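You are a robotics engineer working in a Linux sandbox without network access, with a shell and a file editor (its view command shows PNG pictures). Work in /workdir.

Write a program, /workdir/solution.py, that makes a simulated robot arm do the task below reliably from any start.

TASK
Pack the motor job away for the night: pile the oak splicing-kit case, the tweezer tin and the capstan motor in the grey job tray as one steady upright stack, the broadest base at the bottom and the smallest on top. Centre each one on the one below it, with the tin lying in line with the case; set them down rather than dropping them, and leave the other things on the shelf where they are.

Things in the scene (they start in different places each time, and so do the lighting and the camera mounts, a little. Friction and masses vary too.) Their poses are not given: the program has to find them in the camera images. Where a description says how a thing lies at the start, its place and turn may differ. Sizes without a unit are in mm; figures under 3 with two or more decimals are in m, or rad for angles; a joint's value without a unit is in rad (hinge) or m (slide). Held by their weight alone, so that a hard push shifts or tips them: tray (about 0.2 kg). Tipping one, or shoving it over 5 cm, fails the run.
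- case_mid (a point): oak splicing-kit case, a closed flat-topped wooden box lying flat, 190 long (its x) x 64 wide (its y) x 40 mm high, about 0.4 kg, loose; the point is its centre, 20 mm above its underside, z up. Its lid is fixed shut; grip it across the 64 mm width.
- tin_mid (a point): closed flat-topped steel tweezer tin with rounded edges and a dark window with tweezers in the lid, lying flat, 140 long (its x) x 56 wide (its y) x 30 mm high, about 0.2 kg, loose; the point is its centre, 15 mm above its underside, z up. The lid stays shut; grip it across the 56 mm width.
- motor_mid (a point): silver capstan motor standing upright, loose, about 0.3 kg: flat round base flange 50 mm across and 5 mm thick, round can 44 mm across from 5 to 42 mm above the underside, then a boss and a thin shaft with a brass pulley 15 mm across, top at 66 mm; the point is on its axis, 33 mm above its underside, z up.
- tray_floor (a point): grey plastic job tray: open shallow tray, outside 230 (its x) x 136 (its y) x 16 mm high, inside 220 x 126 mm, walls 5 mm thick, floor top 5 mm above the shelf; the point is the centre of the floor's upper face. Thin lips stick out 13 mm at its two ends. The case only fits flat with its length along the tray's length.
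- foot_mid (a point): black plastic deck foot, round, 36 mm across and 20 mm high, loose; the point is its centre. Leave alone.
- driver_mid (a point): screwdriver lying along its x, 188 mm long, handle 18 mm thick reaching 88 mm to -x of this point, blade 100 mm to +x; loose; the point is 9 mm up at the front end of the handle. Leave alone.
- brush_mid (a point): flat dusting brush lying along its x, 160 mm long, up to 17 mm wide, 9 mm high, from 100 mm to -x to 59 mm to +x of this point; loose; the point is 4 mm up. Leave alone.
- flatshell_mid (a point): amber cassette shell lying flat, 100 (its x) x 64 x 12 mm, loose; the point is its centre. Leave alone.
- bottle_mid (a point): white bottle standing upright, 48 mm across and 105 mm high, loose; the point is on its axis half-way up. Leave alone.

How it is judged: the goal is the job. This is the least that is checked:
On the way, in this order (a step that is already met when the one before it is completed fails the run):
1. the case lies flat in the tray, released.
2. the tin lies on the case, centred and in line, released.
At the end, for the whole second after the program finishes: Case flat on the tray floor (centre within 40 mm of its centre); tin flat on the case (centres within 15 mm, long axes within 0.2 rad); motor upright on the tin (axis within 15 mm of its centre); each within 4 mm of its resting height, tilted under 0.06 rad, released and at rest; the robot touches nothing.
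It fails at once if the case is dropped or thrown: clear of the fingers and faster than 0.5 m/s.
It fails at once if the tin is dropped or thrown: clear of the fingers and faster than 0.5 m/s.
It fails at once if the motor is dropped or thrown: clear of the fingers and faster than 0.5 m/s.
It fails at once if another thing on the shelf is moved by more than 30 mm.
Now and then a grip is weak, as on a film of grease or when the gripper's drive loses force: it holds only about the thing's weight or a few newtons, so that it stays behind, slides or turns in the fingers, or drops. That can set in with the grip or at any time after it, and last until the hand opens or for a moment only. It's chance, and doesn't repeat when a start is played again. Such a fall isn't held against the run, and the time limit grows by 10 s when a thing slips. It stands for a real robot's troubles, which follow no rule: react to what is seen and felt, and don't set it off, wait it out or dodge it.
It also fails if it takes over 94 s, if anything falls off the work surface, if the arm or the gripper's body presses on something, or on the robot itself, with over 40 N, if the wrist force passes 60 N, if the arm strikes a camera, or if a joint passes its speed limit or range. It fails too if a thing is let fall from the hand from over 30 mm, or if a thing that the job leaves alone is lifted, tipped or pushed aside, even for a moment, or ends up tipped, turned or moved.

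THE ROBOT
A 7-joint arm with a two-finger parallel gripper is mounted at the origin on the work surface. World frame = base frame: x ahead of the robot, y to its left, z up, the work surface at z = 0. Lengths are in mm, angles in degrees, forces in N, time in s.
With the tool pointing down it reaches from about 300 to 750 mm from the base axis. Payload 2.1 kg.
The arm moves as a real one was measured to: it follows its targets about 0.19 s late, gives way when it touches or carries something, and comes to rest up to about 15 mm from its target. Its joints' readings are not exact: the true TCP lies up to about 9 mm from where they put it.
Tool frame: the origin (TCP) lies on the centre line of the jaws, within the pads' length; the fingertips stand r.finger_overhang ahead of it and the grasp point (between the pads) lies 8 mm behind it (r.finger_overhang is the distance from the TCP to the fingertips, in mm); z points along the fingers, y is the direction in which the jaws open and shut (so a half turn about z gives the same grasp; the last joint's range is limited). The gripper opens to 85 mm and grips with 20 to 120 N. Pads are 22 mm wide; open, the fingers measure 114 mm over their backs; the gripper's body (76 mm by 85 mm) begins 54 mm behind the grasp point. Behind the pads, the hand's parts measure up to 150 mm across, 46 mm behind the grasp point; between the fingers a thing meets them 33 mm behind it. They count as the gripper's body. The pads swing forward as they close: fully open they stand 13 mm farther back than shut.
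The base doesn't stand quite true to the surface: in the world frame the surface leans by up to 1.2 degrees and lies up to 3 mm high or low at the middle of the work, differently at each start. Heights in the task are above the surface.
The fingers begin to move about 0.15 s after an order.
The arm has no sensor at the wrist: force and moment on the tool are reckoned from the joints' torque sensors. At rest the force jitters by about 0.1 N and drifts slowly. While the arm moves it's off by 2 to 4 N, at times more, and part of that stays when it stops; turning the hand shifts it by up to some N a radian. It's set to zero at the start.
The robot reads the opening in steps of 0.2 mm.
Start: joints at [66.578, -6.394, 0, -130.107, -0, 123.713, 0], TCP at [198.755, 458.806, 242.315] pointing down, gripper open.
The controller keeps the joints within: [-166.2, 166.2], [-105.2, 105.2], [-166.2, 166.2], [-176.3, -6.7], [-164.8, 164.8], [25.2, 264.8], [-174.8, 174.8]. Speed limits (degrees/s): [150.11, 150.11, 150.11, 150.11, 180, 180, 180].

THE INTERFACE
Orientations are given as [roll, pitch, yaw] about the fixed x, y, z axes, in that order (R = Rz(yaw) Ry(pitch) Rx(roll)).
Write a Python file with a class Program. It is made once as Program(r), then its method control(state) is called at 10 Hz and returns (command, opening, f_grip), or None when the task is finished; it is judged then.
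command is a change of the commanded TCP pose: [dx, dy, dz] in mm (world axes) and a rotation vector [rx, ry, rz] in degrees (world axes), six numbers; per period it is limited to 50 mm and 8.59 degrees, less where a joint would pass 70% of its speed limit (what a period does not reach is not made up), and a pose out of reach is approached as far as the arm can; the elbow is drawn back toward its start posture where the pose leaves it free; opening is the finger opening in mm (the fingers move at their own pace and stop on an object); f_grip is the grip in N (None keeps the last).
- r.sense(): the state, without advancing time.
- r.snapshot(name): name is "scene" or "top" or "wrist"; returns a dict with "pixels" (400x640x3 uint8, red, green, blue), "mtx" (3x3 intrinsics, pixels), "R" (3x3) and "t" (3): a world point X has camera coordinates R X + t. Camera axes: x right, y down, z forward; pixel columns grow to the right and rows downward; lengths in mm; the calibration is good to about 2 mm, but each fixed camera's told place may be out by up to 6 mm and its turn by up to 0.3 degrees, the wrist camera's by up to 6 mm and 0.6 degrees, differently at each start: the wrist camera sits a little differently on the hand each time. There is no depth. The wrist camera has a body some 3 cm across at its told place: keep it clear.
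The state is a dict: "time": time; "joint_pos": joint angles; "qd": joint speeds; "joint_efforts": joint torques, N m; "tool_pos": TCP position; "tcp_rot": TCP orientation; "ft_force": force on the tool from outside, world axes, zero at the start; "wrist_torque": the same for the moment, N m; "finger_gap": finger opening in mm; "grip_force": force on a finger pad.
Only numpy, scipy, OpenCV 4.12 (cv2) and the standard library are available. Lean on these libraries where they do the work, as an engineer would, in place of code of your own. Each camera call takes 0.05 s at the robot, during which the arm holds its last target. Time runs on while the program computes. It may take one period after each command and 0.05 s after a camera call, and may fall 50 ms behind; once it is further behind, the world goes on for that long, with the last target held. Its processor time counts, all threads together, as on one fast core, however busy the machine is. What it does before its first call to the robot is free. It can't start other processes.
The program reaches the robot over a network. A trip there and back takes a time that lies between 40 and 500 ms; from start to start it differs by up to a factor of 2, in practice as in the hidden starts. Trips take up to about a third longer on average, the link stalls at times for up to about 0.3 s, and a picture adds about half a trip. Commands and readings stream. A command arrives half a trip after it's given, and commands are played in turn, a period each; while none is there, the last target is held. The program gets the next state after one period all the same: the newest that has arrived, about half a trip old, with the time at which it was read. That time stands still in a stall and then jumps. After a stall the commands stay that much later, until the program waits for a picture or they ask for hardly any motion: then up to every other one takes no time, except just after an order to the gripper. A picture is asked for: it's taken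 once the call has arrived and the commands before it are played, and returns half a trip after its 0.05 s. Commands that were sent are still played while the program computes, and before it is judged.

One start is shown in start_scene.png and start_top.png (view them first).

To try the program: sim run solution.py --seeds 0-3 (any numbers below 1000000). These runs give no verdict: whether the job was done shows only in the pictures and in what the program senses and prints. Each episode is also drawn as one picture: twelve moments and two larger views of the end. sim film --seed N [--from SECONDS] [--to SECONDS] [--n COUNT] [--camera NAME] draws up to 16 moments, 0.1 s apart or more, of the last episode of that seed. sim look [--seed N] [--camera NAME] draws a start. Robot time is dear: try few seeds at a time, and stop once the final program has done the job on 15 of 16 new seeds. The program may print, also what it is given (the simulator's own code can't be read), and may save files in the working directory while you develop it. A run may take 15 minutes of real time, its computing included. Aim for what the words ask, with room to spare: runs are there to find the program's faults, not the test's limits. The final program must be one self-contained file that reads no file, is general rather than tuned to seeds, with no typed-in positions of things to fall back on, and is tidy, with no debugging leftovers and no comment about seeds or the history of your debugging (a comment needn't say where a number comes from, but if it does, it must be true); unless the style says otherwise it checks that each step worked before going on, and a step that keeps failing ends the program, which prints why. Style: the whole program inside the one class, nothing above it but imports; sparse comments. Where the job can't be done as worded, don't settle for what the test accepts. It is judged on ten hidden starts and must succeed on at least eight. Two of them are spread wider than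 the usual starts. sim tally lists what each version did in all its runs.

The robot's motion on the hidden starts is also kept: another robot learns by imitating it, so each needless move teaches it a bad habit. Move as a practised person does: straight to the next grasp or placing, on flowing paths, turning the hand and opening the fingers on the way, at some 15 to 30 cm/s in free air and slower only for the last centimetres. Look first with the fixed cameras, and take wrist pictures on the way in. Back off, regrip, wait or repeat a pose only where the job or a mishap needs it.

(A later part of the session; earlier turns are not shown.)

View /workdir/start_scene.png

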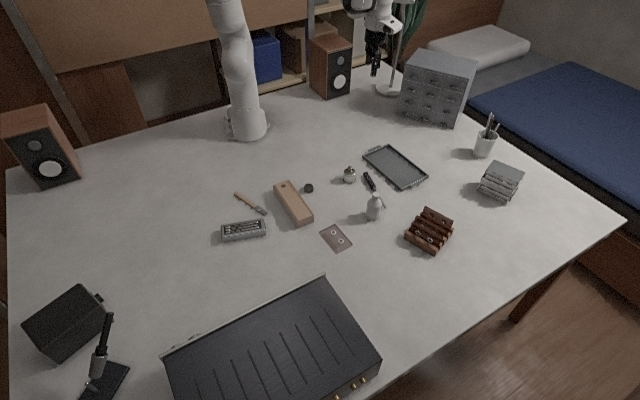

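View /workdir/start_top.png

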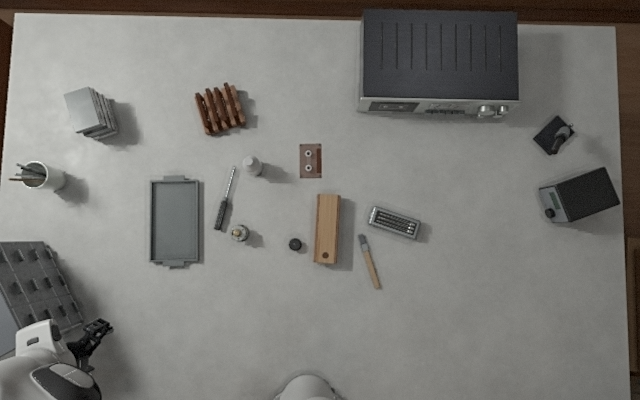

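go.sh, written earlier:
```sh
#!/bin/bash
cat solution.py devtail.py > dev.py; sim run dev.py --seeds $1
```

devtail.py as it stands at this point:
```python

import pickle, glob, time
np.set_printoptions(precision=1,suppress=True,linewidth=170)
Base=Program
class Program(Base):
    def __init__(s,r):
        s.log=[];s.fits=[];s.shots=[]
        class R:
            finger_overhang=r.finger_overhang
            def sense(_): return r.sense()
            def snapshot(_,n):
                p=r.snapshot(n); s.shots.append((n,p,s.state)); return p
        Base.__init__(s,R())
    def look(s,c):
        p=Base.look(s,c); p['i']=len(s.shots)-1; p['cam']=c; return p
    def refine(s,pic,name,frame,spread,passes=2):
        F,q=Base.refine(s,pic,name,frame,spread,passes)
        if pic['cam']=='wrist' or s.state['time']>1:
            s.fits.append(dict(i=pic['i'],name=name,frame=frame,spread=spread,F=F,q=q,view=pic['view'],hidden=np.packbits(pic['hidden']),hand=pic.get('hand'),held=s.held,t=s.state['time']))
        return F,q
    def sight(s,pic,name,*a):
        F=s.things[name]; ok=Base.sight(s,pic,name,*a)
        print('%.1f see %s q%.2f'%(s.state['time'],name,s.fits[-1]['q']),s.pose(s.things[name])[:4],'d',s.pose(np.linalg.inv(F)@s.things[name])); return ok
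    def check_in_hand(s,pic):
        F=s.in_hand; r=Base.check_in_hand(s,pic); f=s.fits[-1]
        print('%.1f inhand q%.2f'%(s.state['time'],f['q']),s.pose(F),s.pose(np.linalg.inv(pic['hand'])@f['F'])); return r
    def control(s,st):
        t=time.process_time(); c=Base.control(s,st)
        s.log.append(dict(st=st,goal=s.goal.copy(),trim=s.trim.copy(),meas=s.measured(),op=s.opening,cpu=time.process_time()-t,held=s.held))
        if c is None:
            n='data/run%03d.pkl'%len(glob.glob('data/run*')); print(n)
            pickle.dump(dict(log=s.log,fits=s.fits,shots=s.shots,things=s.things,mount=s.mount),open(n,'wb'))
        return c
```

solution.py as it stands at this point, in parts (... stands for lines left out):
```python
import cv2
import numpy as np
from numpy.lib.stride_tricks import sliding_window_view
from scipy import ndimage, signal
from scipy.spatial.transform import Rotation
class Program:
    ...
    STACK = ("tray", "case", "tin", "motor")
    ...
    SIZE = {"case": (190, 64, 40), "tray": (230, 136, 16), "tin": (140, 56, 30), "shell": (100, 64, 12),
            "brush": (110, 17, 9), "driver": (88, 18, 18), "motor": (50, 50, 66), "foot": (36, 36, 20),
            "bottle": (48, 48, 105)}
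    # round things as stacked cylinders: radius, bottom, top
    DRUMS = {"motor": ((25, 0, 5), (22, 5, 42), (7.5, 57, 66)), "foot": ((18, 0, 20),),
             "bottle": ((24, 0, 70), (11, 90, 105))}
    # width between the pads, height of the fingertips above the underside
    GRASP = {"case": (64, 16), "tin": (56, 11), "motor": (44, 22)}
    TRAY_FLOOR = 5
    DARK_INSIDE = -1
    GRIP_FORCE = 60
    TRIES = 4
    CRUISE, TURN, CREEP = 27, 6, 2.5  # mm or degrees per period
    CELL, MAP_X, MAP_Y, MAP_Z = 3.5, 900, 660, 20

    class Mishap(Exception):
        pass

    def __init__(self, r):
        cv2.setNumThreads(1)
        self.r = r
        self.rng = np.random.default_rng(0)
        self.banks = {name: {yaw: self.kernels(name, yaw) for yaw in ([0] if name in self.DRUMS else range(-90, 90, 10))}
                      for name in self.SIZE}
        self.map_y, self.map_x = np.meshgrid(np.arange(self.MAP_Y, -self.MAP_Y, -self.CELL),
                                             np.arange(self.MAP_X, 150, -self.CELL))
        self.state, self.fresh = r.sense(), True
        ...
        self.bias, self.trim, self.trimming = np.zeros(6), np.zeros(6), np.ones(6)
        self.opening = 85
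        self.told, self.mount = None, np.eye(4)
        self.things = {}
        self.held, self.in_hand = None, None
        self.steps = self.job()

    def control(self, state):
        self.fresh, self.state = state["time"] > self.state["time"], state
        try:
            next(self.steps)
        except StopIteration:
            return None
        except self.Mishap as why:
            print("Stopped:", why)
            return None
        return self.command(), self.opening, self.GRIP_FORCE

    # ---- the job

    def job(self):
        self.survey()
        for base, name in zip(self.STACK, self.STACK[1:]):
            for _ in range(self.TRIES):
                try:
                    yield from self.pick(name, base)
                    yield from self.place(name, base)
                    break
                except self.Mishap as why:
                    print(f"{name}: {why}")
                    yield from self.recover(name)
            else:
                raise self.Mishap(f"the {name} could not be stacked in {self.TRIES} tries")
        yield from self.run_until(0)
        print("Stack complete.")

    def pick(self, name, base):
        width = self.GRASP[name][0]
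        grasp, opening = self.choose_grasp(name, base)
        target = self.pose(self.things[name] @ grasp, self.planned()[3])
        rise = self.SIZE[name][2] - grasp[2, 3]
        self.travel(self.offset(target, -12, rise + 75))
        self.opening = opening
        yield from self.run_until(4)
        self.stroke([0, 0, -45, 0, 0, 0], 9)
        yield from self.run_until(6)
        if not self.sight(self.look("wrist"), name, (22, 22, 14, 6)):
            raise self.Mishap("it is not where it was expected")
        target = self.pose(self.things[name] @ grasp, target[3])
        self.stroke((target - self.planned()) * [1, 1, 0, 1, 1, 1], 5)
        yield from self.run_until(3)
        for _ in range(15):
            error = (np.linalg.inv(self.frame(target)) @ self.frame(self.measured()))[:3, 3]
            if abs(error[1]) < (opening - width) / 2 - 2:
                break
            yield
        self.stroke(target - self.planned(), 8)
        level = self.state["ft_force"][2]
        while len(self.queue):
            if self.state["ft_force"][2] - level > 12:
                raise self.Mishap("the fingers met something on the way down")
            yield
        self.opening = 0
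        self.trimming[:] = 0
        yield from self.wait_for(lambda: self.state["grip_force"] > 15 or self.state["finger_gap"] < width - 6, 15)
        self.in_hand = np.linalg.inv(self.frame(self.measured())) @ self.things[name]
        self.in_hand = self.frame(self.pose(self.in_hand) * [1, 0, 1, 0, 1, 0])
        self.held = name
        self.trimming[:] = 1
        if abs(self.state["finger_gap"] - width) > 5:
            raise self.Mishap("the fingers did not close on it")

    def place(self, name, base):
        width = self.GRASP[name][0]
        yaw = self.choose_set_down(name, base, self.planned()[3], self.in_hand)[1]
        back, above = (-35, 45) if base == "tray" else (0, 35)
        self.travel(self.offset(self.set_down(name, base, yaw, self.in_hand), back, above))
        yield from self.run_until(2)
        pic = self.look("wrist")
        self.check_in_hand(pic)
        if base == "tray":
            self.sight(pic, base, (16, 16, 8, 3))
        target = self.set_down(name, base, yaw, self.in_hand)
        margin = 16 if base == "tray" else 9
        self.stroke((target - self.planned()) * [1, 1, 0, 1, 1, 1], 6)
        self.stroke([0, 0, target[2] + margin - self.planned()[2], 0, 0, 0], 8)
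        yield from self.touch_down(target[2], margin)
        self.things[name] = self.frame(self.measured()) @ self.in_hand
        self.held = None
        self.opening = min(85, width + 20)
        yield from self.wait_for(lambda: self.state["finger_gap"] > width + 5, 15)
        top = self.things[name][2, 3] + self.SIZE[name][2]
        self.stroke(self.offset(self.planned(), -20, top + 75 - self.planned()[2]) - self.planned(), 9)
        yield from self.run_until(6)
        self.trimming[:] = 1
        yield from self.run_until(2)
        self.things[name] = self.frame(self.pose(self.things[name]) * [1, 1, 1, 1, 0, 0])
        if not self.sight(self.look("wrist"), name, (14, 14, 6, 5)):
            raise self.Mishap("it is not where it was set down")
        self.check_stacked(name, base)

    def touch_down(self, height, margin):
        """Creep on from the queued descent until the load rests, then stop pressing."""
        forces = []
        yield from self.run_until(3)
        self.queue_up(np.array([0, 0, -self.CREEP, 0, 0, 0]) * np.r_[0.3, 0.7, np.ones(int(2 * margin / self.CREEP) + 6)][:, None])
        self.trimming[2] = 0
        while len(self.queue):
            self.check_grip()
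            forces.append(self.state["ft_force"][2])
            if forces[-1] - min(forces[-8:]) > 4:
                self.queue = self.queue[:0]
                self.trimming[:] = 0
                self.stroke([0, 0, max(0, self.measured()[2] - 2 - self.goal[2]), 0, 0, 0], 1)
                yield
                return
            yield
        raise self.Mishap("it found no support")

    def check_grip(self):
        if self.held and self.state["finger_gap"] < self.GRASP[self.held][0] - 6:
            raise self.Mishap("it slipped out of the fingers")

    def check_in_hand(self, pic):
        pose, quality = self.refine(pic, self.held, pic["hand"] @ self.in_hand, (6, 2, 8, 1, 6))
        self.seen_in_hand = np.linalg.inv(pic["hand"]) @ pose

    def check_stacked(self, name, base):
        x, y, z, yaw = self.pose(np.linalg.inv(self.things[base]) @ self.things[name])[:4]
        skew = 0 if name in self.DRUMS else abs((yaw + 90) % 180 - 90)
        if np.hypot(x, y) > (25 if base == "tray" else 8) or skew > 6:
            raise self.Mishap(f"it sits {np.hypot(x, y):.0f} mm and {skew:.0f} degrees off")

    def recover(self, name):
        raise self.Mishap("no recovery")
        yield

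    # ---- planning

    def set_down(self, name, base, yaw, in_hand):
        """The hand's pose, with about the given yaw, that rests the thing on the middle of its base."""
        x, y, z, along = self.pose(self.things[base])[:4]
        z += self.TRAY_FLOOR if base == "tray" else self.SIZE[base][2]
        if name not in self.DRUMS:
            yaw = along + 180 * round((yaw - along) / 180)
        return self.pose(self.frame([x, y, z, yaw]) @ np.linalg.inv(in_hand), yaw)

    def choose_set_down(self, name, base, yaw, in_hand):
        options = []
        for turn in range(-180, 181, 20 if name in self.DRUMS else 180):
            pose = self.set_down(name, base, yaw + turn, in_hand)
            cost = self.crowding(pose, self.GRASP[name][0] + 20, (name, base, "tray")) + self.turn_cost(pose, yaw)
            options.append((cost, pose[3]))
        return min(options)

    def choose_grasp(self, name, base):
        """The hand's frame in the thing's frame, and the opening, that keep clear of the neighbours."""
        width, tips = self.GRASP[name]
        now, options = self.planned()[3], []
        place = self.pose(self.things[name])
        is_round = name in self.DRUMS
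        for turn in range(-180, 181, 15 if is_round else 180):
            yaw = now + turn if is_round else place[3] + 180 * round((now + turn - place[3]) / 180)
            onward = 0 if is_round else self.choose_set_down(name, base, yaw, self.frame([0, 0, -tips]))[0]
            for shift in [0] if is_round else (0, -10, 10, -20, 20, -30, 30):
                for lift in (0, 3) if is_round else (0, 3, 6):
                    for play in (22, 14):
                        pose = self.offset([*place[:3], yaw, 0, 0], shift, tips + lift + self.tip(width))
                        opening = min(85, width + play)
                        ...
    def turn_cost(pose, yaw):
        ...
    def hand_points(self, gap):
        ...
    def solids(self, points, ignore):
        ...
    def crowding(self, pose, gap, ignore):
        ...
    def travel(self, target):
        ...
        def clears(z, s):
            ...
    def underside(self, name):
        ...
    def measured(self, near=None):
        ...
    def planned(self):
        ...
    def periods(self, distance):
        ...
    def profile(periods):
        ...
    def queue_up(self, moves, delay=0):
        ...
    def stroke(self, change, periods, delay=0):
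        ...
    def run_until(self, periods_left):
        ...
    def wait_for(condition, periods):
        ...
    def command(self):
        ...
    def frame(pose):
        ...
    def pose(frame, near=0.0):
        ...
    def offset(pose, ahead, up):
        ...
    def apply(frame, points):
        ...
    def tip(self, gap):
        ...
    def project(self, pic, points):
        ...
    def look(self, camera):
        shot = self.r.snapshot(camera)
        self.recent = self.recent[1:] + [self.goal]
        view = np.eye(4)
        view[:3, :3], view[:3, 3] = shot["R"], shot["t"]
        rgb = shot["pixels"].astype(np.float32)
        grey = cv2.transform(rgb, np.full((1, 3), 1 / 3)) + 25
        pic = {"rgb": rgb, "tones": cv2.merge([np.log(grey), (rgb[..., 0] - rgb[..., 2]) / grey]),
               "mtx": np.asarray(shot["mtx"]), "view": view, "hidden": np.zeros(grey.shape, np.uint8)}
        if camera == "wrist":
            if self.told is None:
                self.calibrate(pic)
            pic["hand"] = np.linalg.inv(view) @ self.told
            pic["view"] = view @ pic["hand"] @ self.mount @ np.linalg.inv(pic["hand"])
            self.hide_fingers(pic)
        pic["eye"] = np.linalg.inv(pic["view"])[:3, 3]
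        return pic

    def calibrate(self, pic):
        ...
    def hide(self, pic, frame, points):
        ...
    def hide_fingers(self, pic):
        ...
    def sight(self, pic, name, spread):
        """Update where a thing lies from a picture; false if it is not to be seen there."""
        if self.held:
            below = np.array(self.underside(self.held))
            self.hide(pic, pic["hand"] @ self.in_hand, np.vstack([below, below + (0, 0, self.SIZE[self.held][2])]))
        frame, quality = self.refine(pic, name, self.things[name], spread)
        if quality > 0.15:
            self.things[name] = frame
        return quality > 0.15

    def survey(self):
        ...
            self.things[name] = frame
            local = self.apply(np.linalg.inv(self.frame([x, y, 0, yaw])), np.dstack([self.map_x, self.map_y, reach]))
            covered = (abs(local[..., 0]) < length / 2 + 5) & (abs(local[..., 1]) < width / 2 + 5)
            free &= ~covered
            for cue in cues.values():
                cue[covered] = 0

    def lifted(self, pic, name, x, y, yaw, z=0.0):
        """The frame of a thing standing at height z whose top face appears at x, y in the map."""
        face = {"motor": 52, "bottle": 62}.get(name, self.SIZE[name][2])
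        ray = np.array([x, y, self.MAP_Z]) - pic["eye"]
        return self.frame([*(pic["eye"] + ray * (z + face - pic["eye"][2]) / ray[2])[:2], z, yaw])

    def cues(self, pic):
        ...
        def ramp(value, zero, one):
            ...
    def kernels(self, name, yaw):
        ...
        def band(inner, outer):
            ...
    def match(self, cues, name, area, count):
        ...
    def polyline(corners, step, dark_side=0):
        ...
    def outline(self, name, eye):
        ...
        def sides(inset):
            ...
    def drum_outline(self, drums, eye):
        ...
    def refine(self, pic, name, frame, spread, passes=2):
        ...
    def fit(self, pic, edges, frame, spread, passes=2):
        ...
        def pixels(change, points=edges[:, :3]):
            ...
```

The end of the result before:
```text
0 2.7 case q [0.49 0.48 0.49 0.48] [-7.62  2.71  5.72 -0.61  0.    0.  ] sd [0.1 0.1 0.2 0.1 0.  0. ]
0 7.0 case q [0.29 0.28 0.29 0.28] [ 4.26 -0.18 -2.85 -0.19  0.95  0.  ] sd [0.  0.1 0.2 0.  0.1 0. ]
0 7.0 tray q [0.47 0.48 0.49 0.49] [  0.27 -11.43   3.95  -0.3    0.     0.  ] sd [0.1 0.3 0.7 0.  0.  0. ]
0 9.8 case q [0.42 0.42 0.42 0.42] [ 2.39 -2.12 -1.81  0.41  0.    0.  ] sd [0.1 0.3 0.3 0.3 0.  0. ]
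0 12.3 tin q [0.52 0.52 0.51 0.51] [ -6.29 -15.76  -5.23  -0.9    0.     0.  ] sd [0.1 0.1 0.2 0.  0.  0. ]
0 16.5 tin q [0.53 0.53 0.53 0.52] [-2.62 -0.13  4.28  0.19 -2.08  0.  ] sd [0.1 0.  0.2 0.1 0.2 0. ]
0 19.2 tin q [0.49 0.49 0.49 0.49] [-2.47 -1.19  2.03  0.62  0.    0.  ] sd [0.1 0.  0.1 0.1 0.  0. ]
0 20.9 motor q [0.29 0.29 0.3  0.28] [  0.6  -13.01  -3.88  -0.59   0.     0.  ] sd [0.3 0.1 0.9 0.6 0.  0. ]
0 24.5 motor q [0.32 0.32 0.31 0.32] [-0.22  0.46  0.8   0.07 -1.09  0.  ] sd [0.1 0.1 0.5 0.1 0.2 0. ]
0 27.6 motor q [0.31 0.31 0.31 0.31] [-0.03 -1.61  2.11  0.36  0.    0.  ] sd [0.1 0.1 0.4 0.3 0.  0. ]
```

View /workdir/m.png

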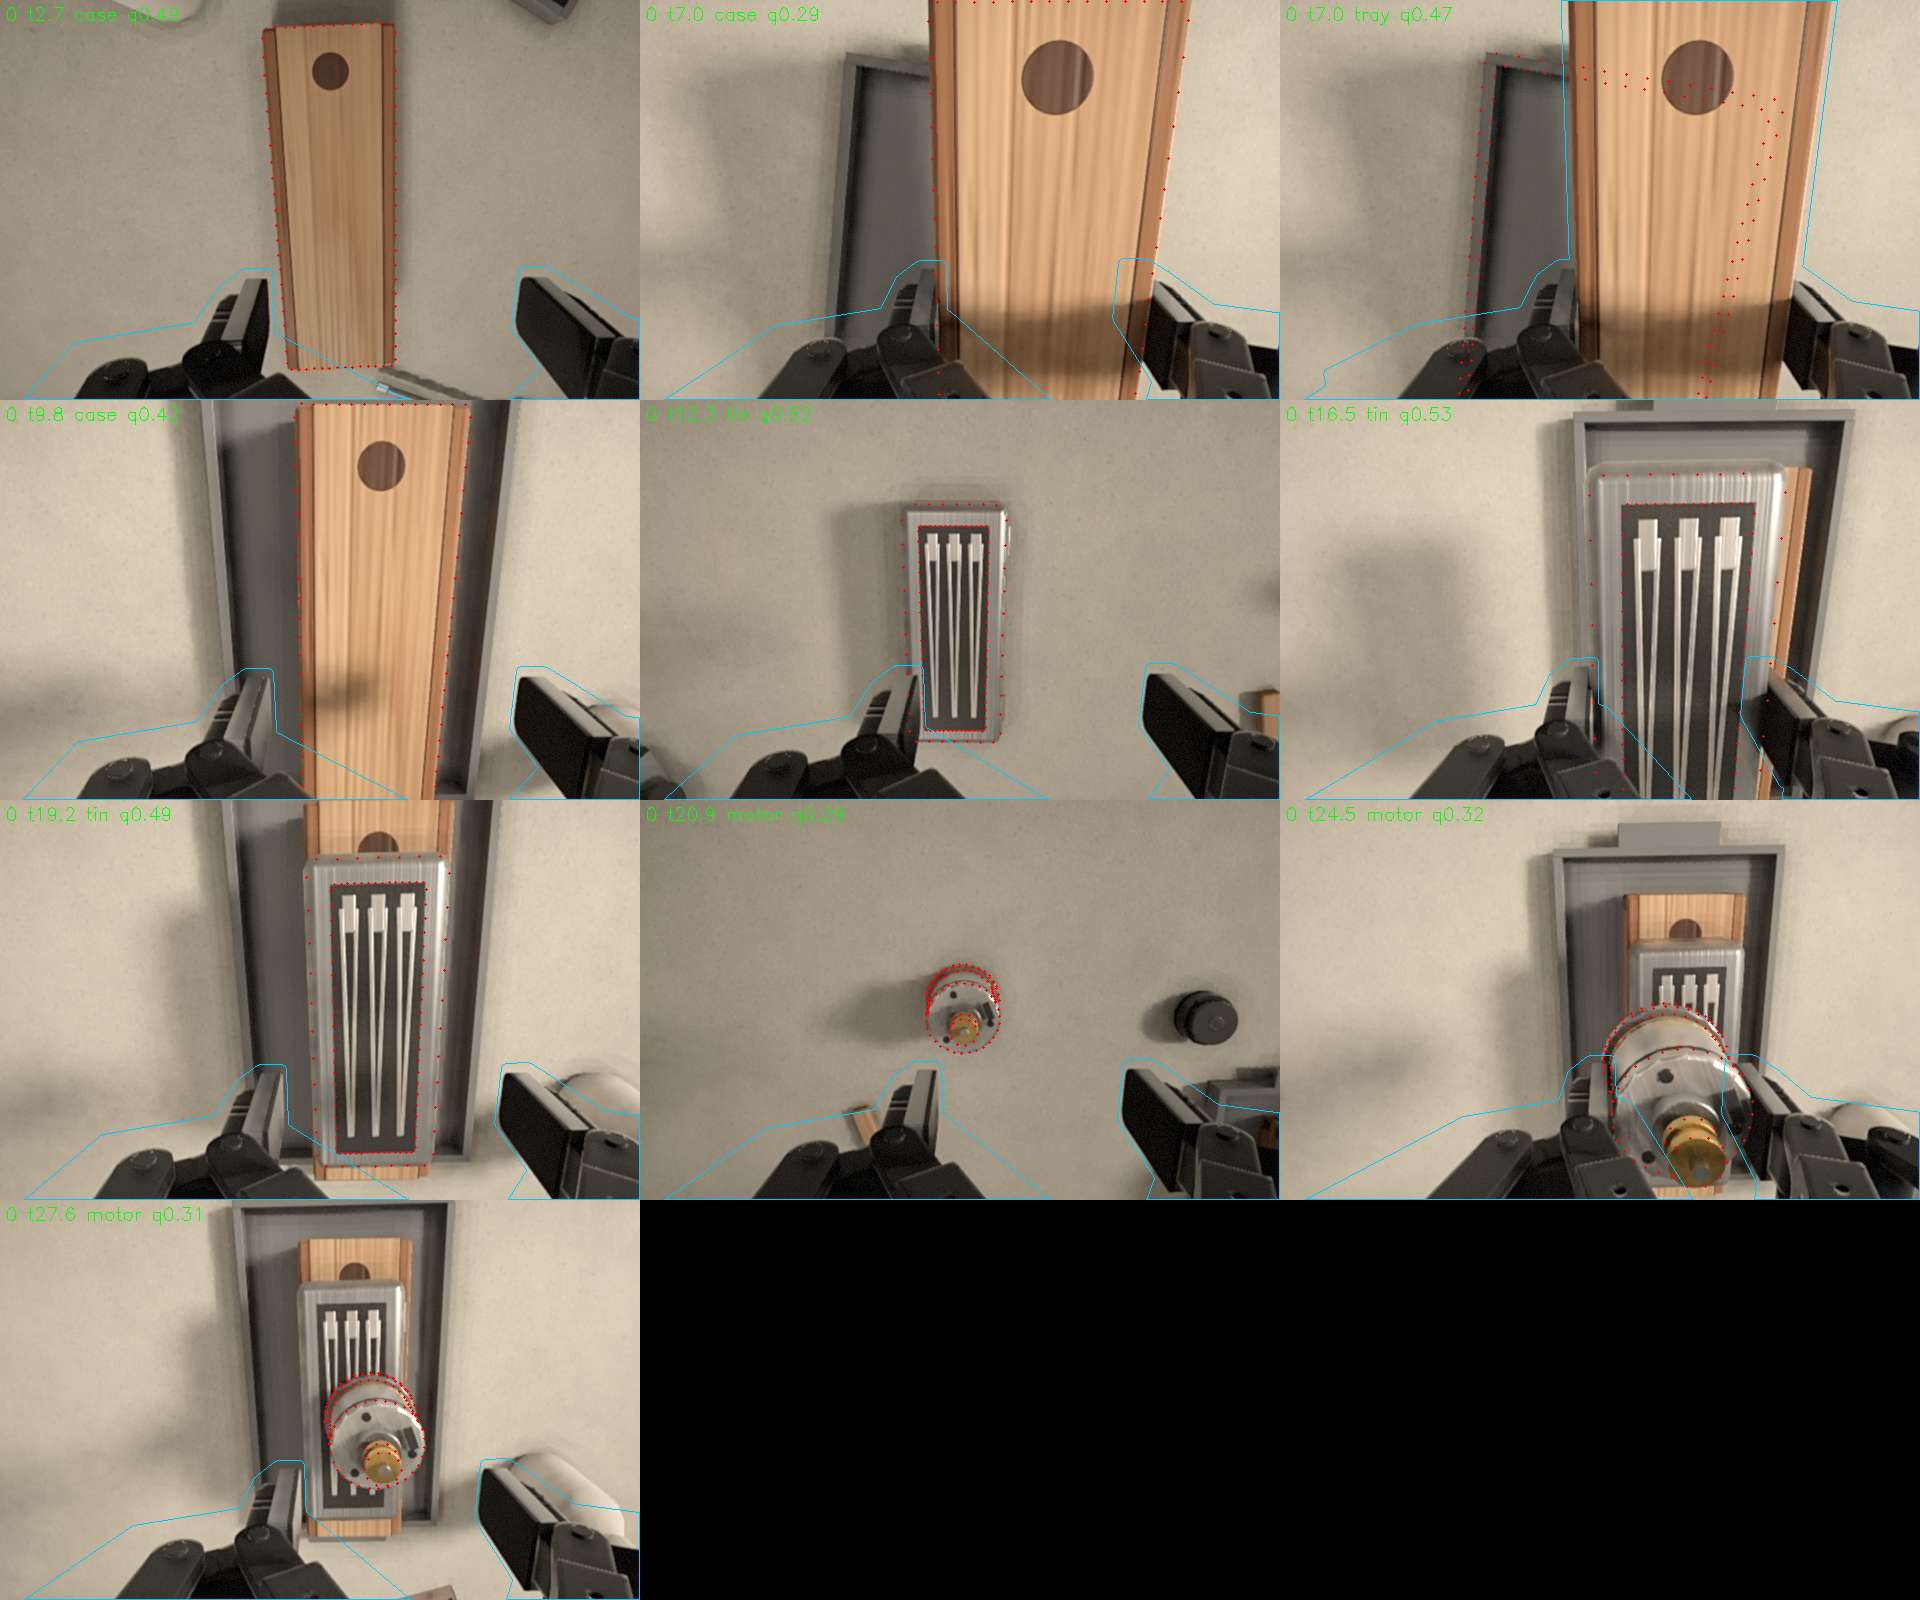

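```bash
cd /workdir; cat > ed.py <<'E'
s=open('solution.py').read()
def rep(a,b):
    global s
    assert s.count(a)==1,a
    s=s.replace(a,b)
def between(a,b,new):
    global s
    i=s.index(a); j=s.index(b,i); s=s[:i]+new+s[j:]
def save(): open('solution.py','w').write(s)
E
python3 - <<'E'
from ed import *
between('    def job(self)','    # ---- planning','''    def job(self):
        self.survey()
        for base, name in zip(self.STACK, self.STACK[1:]):
            for tries_left in reversed(range(self.TRIES)):
                try:
                    yield from self.pick(name, base)
                    yield from self.place(name, base)
                    break
                except self.Mishap as why:
                    print(f"The {name}: {why}.")
                    if not tries_left:
                        raise self.Mishap(f"the {name} could not be stacked in {self.TRIES} tries")
                    yield from self.recover(name, isinstance(why, self.Lost))
        yield from self.run_until(0)
        print("Stack complete.")

    def pick(self, name, base):
        width = self.GRASP[name][0]
        grasp, opening = self.choose_grasp(name, base)
        target = self.pose(self.things[name] @ grasp, self.planned()[3])
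        top = self.SIZE[name][2] - grasp[2, 3]
        self.travel(self.offset(target, -8, top + 80))
        self.opening = opening
        yield from self.run_until(3)
        self.stroke([0, 0, -50, 0, 0, 0], 9)
        yield from self.run_until(6)
        if not self.sight(self.look("wrist"), name, (28, 28, 14, 7)):
            raise self.Lost("it is not where it was expected")
        target = self.pose(self.things[name] @ grasp, target[3])
        self.stroke((target - self.planned()) * [1, 1, 0, 1, 1, 1], 4)
        yield from self.run_until(3)
        for _ in range(15):
            if abs(self.apply(np.linalg.inv(self.frame(target)), self.measured()[:3])[1]) < (opening - width) / 2 - 2:
                break
            yield
        self.stroke(target - self.planned(), 9)
        unloaded = self.state["ft_force"][2]
        while len(self.queue):
            yield
            if self.state["ft_force"][2] - unloaded > 8:
                raise self.Mishap("the fingers met something on the way down")
        self.opening = 0
        yield from self.wait_for(lambda: self.state["grip_force"] > 15 or self.state["finger_gap"] < width + 1, 15)
        in_hand = self.pose(np.linalg.inv(self.frame(self.measured())) @ self.things[name])
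        self.held, self.in_hand = name, self.frame(in_hand * [1, 0, 1, 0, 1, 0])
        if abs(self.state["finger_gap"] - width) > 6:
            raise self.Mishap("the fingers did not close on it")

    def place(self, name, base):
        width = self.GRASP[name][0]
        yaw = self.choose_set_down(name, base, self.planned()[3], self.in_hand)[1]
        back, above, doubt = (-32, 50, 15) if base == "tray" else (0, 40, 7)
        self.travel(self.offset(self.set_down(name, base, yaw, self.in_hand), back, above))
        yield from self.run_until(1)
        pic = self.look("wrist")
        self.check_in_hand(pic)
        if base == "tray":
            self.sight(pic, base, (22, 24, 8, 3))
        target = self.set_down(name, base, yaw, self.in_hand)
        change = target - self.planned()
        periods = max(5, self.periods(np.abs(change[3:]).max() * self.CRUISE / self.TURN))
        self.stroke(change * [1, 1, 0, 1, 1, 1], periods)
        self.stroke([0, 0, change[2] + doubt, 0, 0, 0], periods + 3)
        yield from self.touch_down(doubt + 35)
        self.things[name] = self.frame(self.pose(self.frame(self.measured()) @ self.in_hand)[:4])
        self.held, self.opening = None, min(85, width + 20)
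        yield from self.wait_for(lambda: self.state["finger_gap"] > width + 4, 15)
        top = self.things[name][2, 3] + self.SIZE[name][2]
        self.stroke(self.offset(self.planned(), -20, top + 80 - self.planned()[2]) - self.planned(), 10)
        yield from self.run_until(6)
        self.trimming[:] = 1
        yield from self.run_until(2)
        if not self.sight(self.look("wrist"), name, (16, 14, 8, 6)):
            raise self.Lost("it is not where it was set down")
        self.check_stacked(name, base)

    def touch_down(self, depth):
        """Creep on from the queued descent until the load rests, then stop pressing."""
        creep = np.r_[0.3, 0.7, np.ones(int(depth / self.CREEP))] * self.CREEP
        self.queue_up(np.outer(creep, [0, 0, -1, 0, 0, 0]), max(0, len(self.queue) - 3))
        forces, heights = [self.state["ft_force"][2]], [self.measured()[2]]
        while len(self.queue):
            yield
            self.check_grip()
            if len(self.queue) <= len(creep):
                self.trimming[2] = 0
            if self.fresh:
                forces.append(self.state["ft_force"][2])
                heights.append(self.measured()[2])
                if forces[-1] - min(forces[-10:]) > 3.5 and heights[-2] - heights[-1] < 1.3 and heights[-1] - self.goal[2] > 8:
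                    self.queue, self.trimming[:] = self.queue[:0], 0
                    self.stroke([0, 0, heights[-1] - 5 - self.goal[2], 0, 0, 0], 1)
                    return
        raise self.Mishap("it found nothing to rest on")

    def check_grip(self):
        if self.held and self.state["finger_gap"] < self.GRASP[self.held][0] - 6:
            carried = self.frame(self.measured()) @ self.in_hand
            if np.hypot(*(carried - self.things[self.held])[:2, 3]) < 20:
                raise self.Mishap("it stayed behind")
            self.things[self.held] = self.frame([*carried[:2, 3], 0, self.measured()[3]])
            raise self.Lost("it slipped out of the fingers")

    def check_in_hand(self, pic):
        """Follow the load if it has slid or turned between the pads."""
        name, hand = self.held, pic["hand"]
        frame, quality = self.refine(pic, name, hand @ self.in_hand, (6, 1.5, 8, 1, 5))
        if quality < self.SURE[name]:
            starts = [hand @ self.frame([0, 0, 0, 0, pitch]) @ self.frame([0, 0, -5]) @ self.in_hand for pitch in range(-48, 49, 16)]
            rough = max((self.refine(pic, name, start, (10, 0, 14, 0, 10), 1) for start in starts), key=lambda fit: fit[1])
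            turned = self.refine(pic, name, rough[0], (4, 1.5, 4, 1, 4))
            if turned[1] > quality + 0.04:
                frame, quality = turned
        seen, known = self.pose(np.linalg.inv(hand) @ frame) * [1, 0, 1, 0, 1, 0], self.pose(self.in_hand)
        if name == "case":  # its ends are out of view
            seen[0] = known[0] - known[2] * np.radians(known[4] - seen[4])
        if abs(seen[4] - known[4]) < 4:
            seen[4] = known[4]
        if quality > self.SEEN[name]:
            self.in_hand = self.frame(seen)

    def check_stacked(self, name, base):
        x, y, z, yaw = self.pose(np.linalg.inv(self.things[base]) @ self.things[name])[:4]
        skew = 0 if name in self.DRUMS else abs((yaw + 90) % 180 - 90)
        slack_x, slack_y = (14, 22) if base == "tray" else (8, 7)
        if abs(x) > slack_x or abs(y) > slack_y or skew > 6:
            raise self.Mishap(f"it sits {np.hypot(x, y):.0f} mm and {skew:.0f} degrees off")

    def recover(self, name, lost):
        """Let go and back off; if the thing is lost, clear the top camera's view and find it again."""
        self.queue = self.queue[:1] * [[0.6], [0.25]] if len(self.queue) else self.queue
        self.held, self.opening = None, min(85, self.GRASP[name][0] + 22)
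        self.trimming[:] = 1
        if self.state["finger_gap"] < self.opening - 10:
            yield from self.wait_for(lambda: self.state["finger_gap"] > self.GRASP[name][0] + 4, 12)
        if lost:
            bearing = np.degrees(np.arctan2(self.things[name][1, 3], self.things[name][0, 3]))
            aside = np.clip(bearing + np.copysign(50, bearing), -72, 72)
            self.travel(self.offset([0, 0, 0, np.clip(self.planned()[3], aside - 90, aside + 90), 0, 0], 0, 230)
                        + self.offset([0, 0, 0, aside, 0, 0], 370, 0) * [1, 1, 0, 0, 0, 0])
            yield from self.run_until(0)
            self.find_again(name)

''')
rep('''    class Mishap(Exception):
        pass
''','''    class Mishap(Exception):
        """A step went wrong."""

    class Lost(Mishap):
        """A step went wrong, and the thing has to be searched for."""
''')
rep("    TRAY_FLOOR = 5\n",'''    # quality of an edge fit at which a thing counts as seen, and as seen beyond doubt
    SEEN = {"tray": 0.25, "case": 0.25, "tin": 0.3, "motor": 0.18}
    SURE = {"case": 0.35, "tin": 0.42, "motor": 0.26}
    TRAY_FLOOR = 5
''')
rep('''        if quality > 0.15:
            self.things[name] = frame
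        return quality > 0.15''','''        if quality > self.SEEN[name]:
            self.things[name] = frame
        return quality > self.SEEN[name]''')
rep('''"hidden": np.zeros(grey.shape, np.uint8)}''','''"hidden": np.pad(np.zeros_like(grey[8:, 8:], np.uint8), 4, constant_values=1)}''')
rep('''    def lifted(self''','''    def find_again(self, name):
        raise self.Mishap("no search")

    def lifted(self''')
save()
E
python3 - <<'E'
s=open('/workdir/devtail.py').read()
s=s.replace("""F=s.in_hand; r=Base.check_in_hand(s,pic); f=s.fits[-1]""","""F=s.in_hand; n=len(s.fits); r=Base.check_in_hand(s,pic); f=s.fits[-1]; q0=s.fits[n]['q']; s.fits[n:]=[f]""")
s=s.replace("inhand q%.2f'%(s.state['time'],f['q'])","inhand q%.2f %.2f'%(s.state['time'],q0,f['q'])")
s=s.replace("    def control","""    def check_stacked(s,n,b):
        print('   STACKED',n,s.pose(np.linalg.inv(s.things[b])@s.things[n])[:4]); return Base.check_stacked(s,n,b)
    def control""")
open('/workdir/devtail.py','w').write(s)
E
./go.sh 1-4
```

```text
seed 1: ran (31.85 s, 0.26 s of it while the program computed)
  peaks (forces smoothed over 0.04 s; joint_speed as a share of its limit): {'wrist_N': 10.31, 'joint_speed': 0.5}
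  printed:
    3.4 see case q0.44 [516.  -81.8  -0.1  74.7] d [-12.1 -12.6  -0.1   0.9   0.    0. ]
    7.4 inhand q0.29 0.27 [ -0.3   0.  -19.3   0.    0.2   0. ] [  4.2   0.1 -22.   -0.1   2.5  -0. ]
    7.4 see tray q0.53 [545.4 303.2   0.9   4.2] d [ 12.4 -14.2   0.9   0.8   0.    0. ]
    10.3 see case q0.45 [550.1 301.7   1.7   4.1] d [ 2.3 -0.1 -1.2  0.1  0.   0. ]
       STACKED case [ 4.5 -1.9  0.8 -0.2]
    12.2 see tin q0.46 [428.7  -5.3  -1.7  81.7] d [ -9.7 -10.6  -1.7   0.9   0.    0. ]
    16.2 inhand q0.55 0.55 [  0.6   0.  -17.4   0.   -0.1   0. ] [  0.6   0.  -16.8   0.    0.2  -0. ]
    18.6 see tin q0.50 [554.2 303.1  42.5   4. ] d [ 1.9 -0.5 -1.8 -0.1  0.   0. ]
       STACKED tin [ 4.2  1.1 40.9 -0.1]
    22.1 see motor q0.29 [ 429.8 -449.2    0.7    4.6] d [  0.1 -18.3   0.7   0.5   0.    0. ]
    27.6 inhand q0.35 0.35 [ -1.8   0.  -28.1   0.    0.2   0. ] [  0.8   0.1 -33.6  -0.2  -0.9  -0. ]
    30.2 see motor q0.25 [558.5 300.9  67.4   3.5] d [ 2.   0.5 -2.7 -0.7  0.   0. ]
       STACKED motor [ 4.1 -2.5 24.9 -0.5]
    Stack complete.
    data/run004.pkl
seed 2: ran (27.67 s, 0.28 s of it while the program computed)
  peaks (forces smoothed over 0.04 s; joint_speed as a share of its limit): {'wrist_N': 10.5, 'joint_speed': 0.29}
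  printed:
    3.5 see case q0.47 [ 497.2 -130.9   -3.7  -51.7] d [ 4.7 -6.6 -3.7 -0.5  0.   0. ]
    6.9 inhand q0.24 0.26 [ -1.9  -0.  -20.1   0.   -0.    0. ] [  9.1   0.4 -19.8  -0.   -1.3   0. ]
    6.9 see tray q0.46 [473.9 157.3   1.6  -3.2] d [-1.1 -1.4  1.6  1.   0.   0. ]
    10.0 see case q0.41 [473.8 156.4   6.2  -2.1] d [-1.  -0.3  2.3  0.8  0.   0. ]
       STACKED case [-0.1 -0.9  4.5  1.1]
    12.3 see tin q0.51 [ 481.8 -297.1   -6.4  -40.6] d [ 3.7 -9.4 -6.4  0.5  0.   0. ]
    16.5 inhand q0.53 0.53 [ -2.1  -0.  -18.5   0.   -0.1   0. ] [ -2.7  -0.1 -15.7   0.2  -0.   -0. ]
    18.9 see tin q0.47 [475.4 155.6  45.5  -1.7] d [ 2.  -1.1 -0.8  0.3  0.   0. ]
       STACKED tin [ 1.7 -0.8 39.4  0.4]
    20.2 see motor q0.32 [536.5 317.7  -3.8  -2. ] d [ 2.3 -4.2 -3.8  0.1  0.   0. ]
    23.3 inhand q0.30 0.30 [ -1.   -0.  -29.6   0.   -0.1   0. ] [ -2.5   0.2 -26.2   0.   -2.3  -0. ]
    26.0 see motor q0.26 [474.8 155.2  71.1  -1.4] d [ 0.2 -0.3 -0.7  0.6  0.   0. ]
       STACKED motor [-0.6 -0.4 25.5  0.3]
    Stack complete.
    data/run003.pkl
seed 3: ran (30.68 s, 0.24 s of it while the program computed)
  peaks (forces smoothed over 0.04 s; joint_speed as a share of its limit): {'wrist_N': 22.21, 'joint_speed': 0.33}
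  printed:
    3.9 see case q0.46 [ 572.5 -203.4   -4.9    8. ] d [-1.5 -6.2 -4.9 -0.5  0.   0. ]
    7.8 inhand q0.38 0.38 [ -3.8   0.  -19.4   0.    0.4   0. ] [ -3.4  -0.8 -29.5   0.1  -0.7   0. ]
    7.8 see tray q0.36 [412.7 140.4  -5.1   1.1] d [ 3.9  4.1 -5.1  0.6  0.   0. ]
    11.3 see case q0.41 [407.7 137.5 -19.3   1.3] d [-4.9 -2.4 -7.2  0.2  0.   0. ]
       STACKED case [ -5.   -2.9 -14.2   0.2]
    14.1 see tin q0.51 [ 540.8 -445.7   -5.6  -12.9] d [-1.6 -8.4 -5.6  0.3  0.   0. ]
    18.9 inhand q0.49 0.49 [ -2.3   0.  -17.5   0.    0.    0. ] [ -1.2   0.3 -16.8  -0.2  -0.3  -0. ]
    21.0 see tin q0.48 [408.3 134.8  40.8   1.3] d [ 1.3 -0.5  1.3  0.   0.   0. ]
       STACKED tin [ 0.5 -2.7 60.2 -0. ]
    22.6 see motor q0.30 [364.5 403.8  -9.5   0.8] d [ 9.5  1.6 -9.5 -0.5  0.   0. ]
    26.2 inhand q0.31 0.31 [ -1.5  -0.  -28.8   0.   -0.1   0. ] [ -3.1   0.2 -28.6  -0.   -2.4   0. ]
    29.0 see motor q0.27 [408.7 133.9  64.    0.9] d [ 0.8 -0.8 -1.4  0.   0.   0. ]
       STACKED motor [ 0.4 -0.8 23.2 -0.4]
    Stack complete.
    data/run001.pkl
seed 4: ran (30.73 s, 0.28 s of it while the program computed)
  peaks (forces smoothed over 0.04 s; joint_speed as a share of its limit): {'wrist_N': 12.27, 'joint_speed': 0.27}
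  printed:
    3.4 see case q0.46 [469.7 -66.9   1.5  10.1] d [  2.1 -10.7   1.5   0.2   0.    0. ]
    7.2 inhand q0.33 0.24 [ -1.4   0.  -17.    0.   -0.1   0. ] [ 10.4  -0.2 -14.3   0.1  -0.6  -0. ]
    7.2 see tray q0.49 [453.1 327.8   3.1  -3.5] d [ 6.  -4.1  3.1  0.5  0.   0. ]
    10.1 see case q0.41 [454.8 328.6   4.1  -3.6] d [ 0.4 -0.7 -4.3 -0.   0.   0. ]
       STACKED case [ 1.7  0.9  1.  -0.1]
    13.3 see tin q0.50 [ 558.5 -347.6    2.4  -59.6] d [15.5 -6.3  2.4  0.3  0.   0. ]
    18.3 inhand q0.47 0.47 [ -0.9   0.  -15.9   0.   -0.3   0. ] [ -3.1   0.3 -15.5   0.   -0.   -0. ]
    20.8 see tin q0.47 [458.5 328.5  50.   -3.1] d [3.2 0.  3.  0.1 0.  0. ]
       STACKED tin [ 3.6  0.1 45.9  0.5]
    22.6 see motor q0.30 [594.4  89.   -3.   -4.4] d [ 9.3 -7.8 -3.  -0.8  0.   0. ]
    26.0 inhand q0.33 0.33 [ -1.1  -0.  -28.4   0.   -0.2   0. ] [ -3.1   0.7 -28.2   0.1  -0.7  -0. ]
    29.0 see motor q0.26 [461.2 328.1  72.8  -4.1] d [ 2.4  0.8 -0.1  0.6  0.   0. ]
       STACKED motor [ 2.7 -0.2 22.8 -1. ]
    Stack complete.
    data/run002.pkl
seed 1 drawn, picture: /workdir/pics/film_30_1.png
seed 2 drawn, picture: /workdir/pics/film_30_2.png
seed 3 drawn, picture: /workdir/pics/film_30_3.png
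seed 4 drawn, picture: /workdir/pics/film_30_4.png
4 run
```

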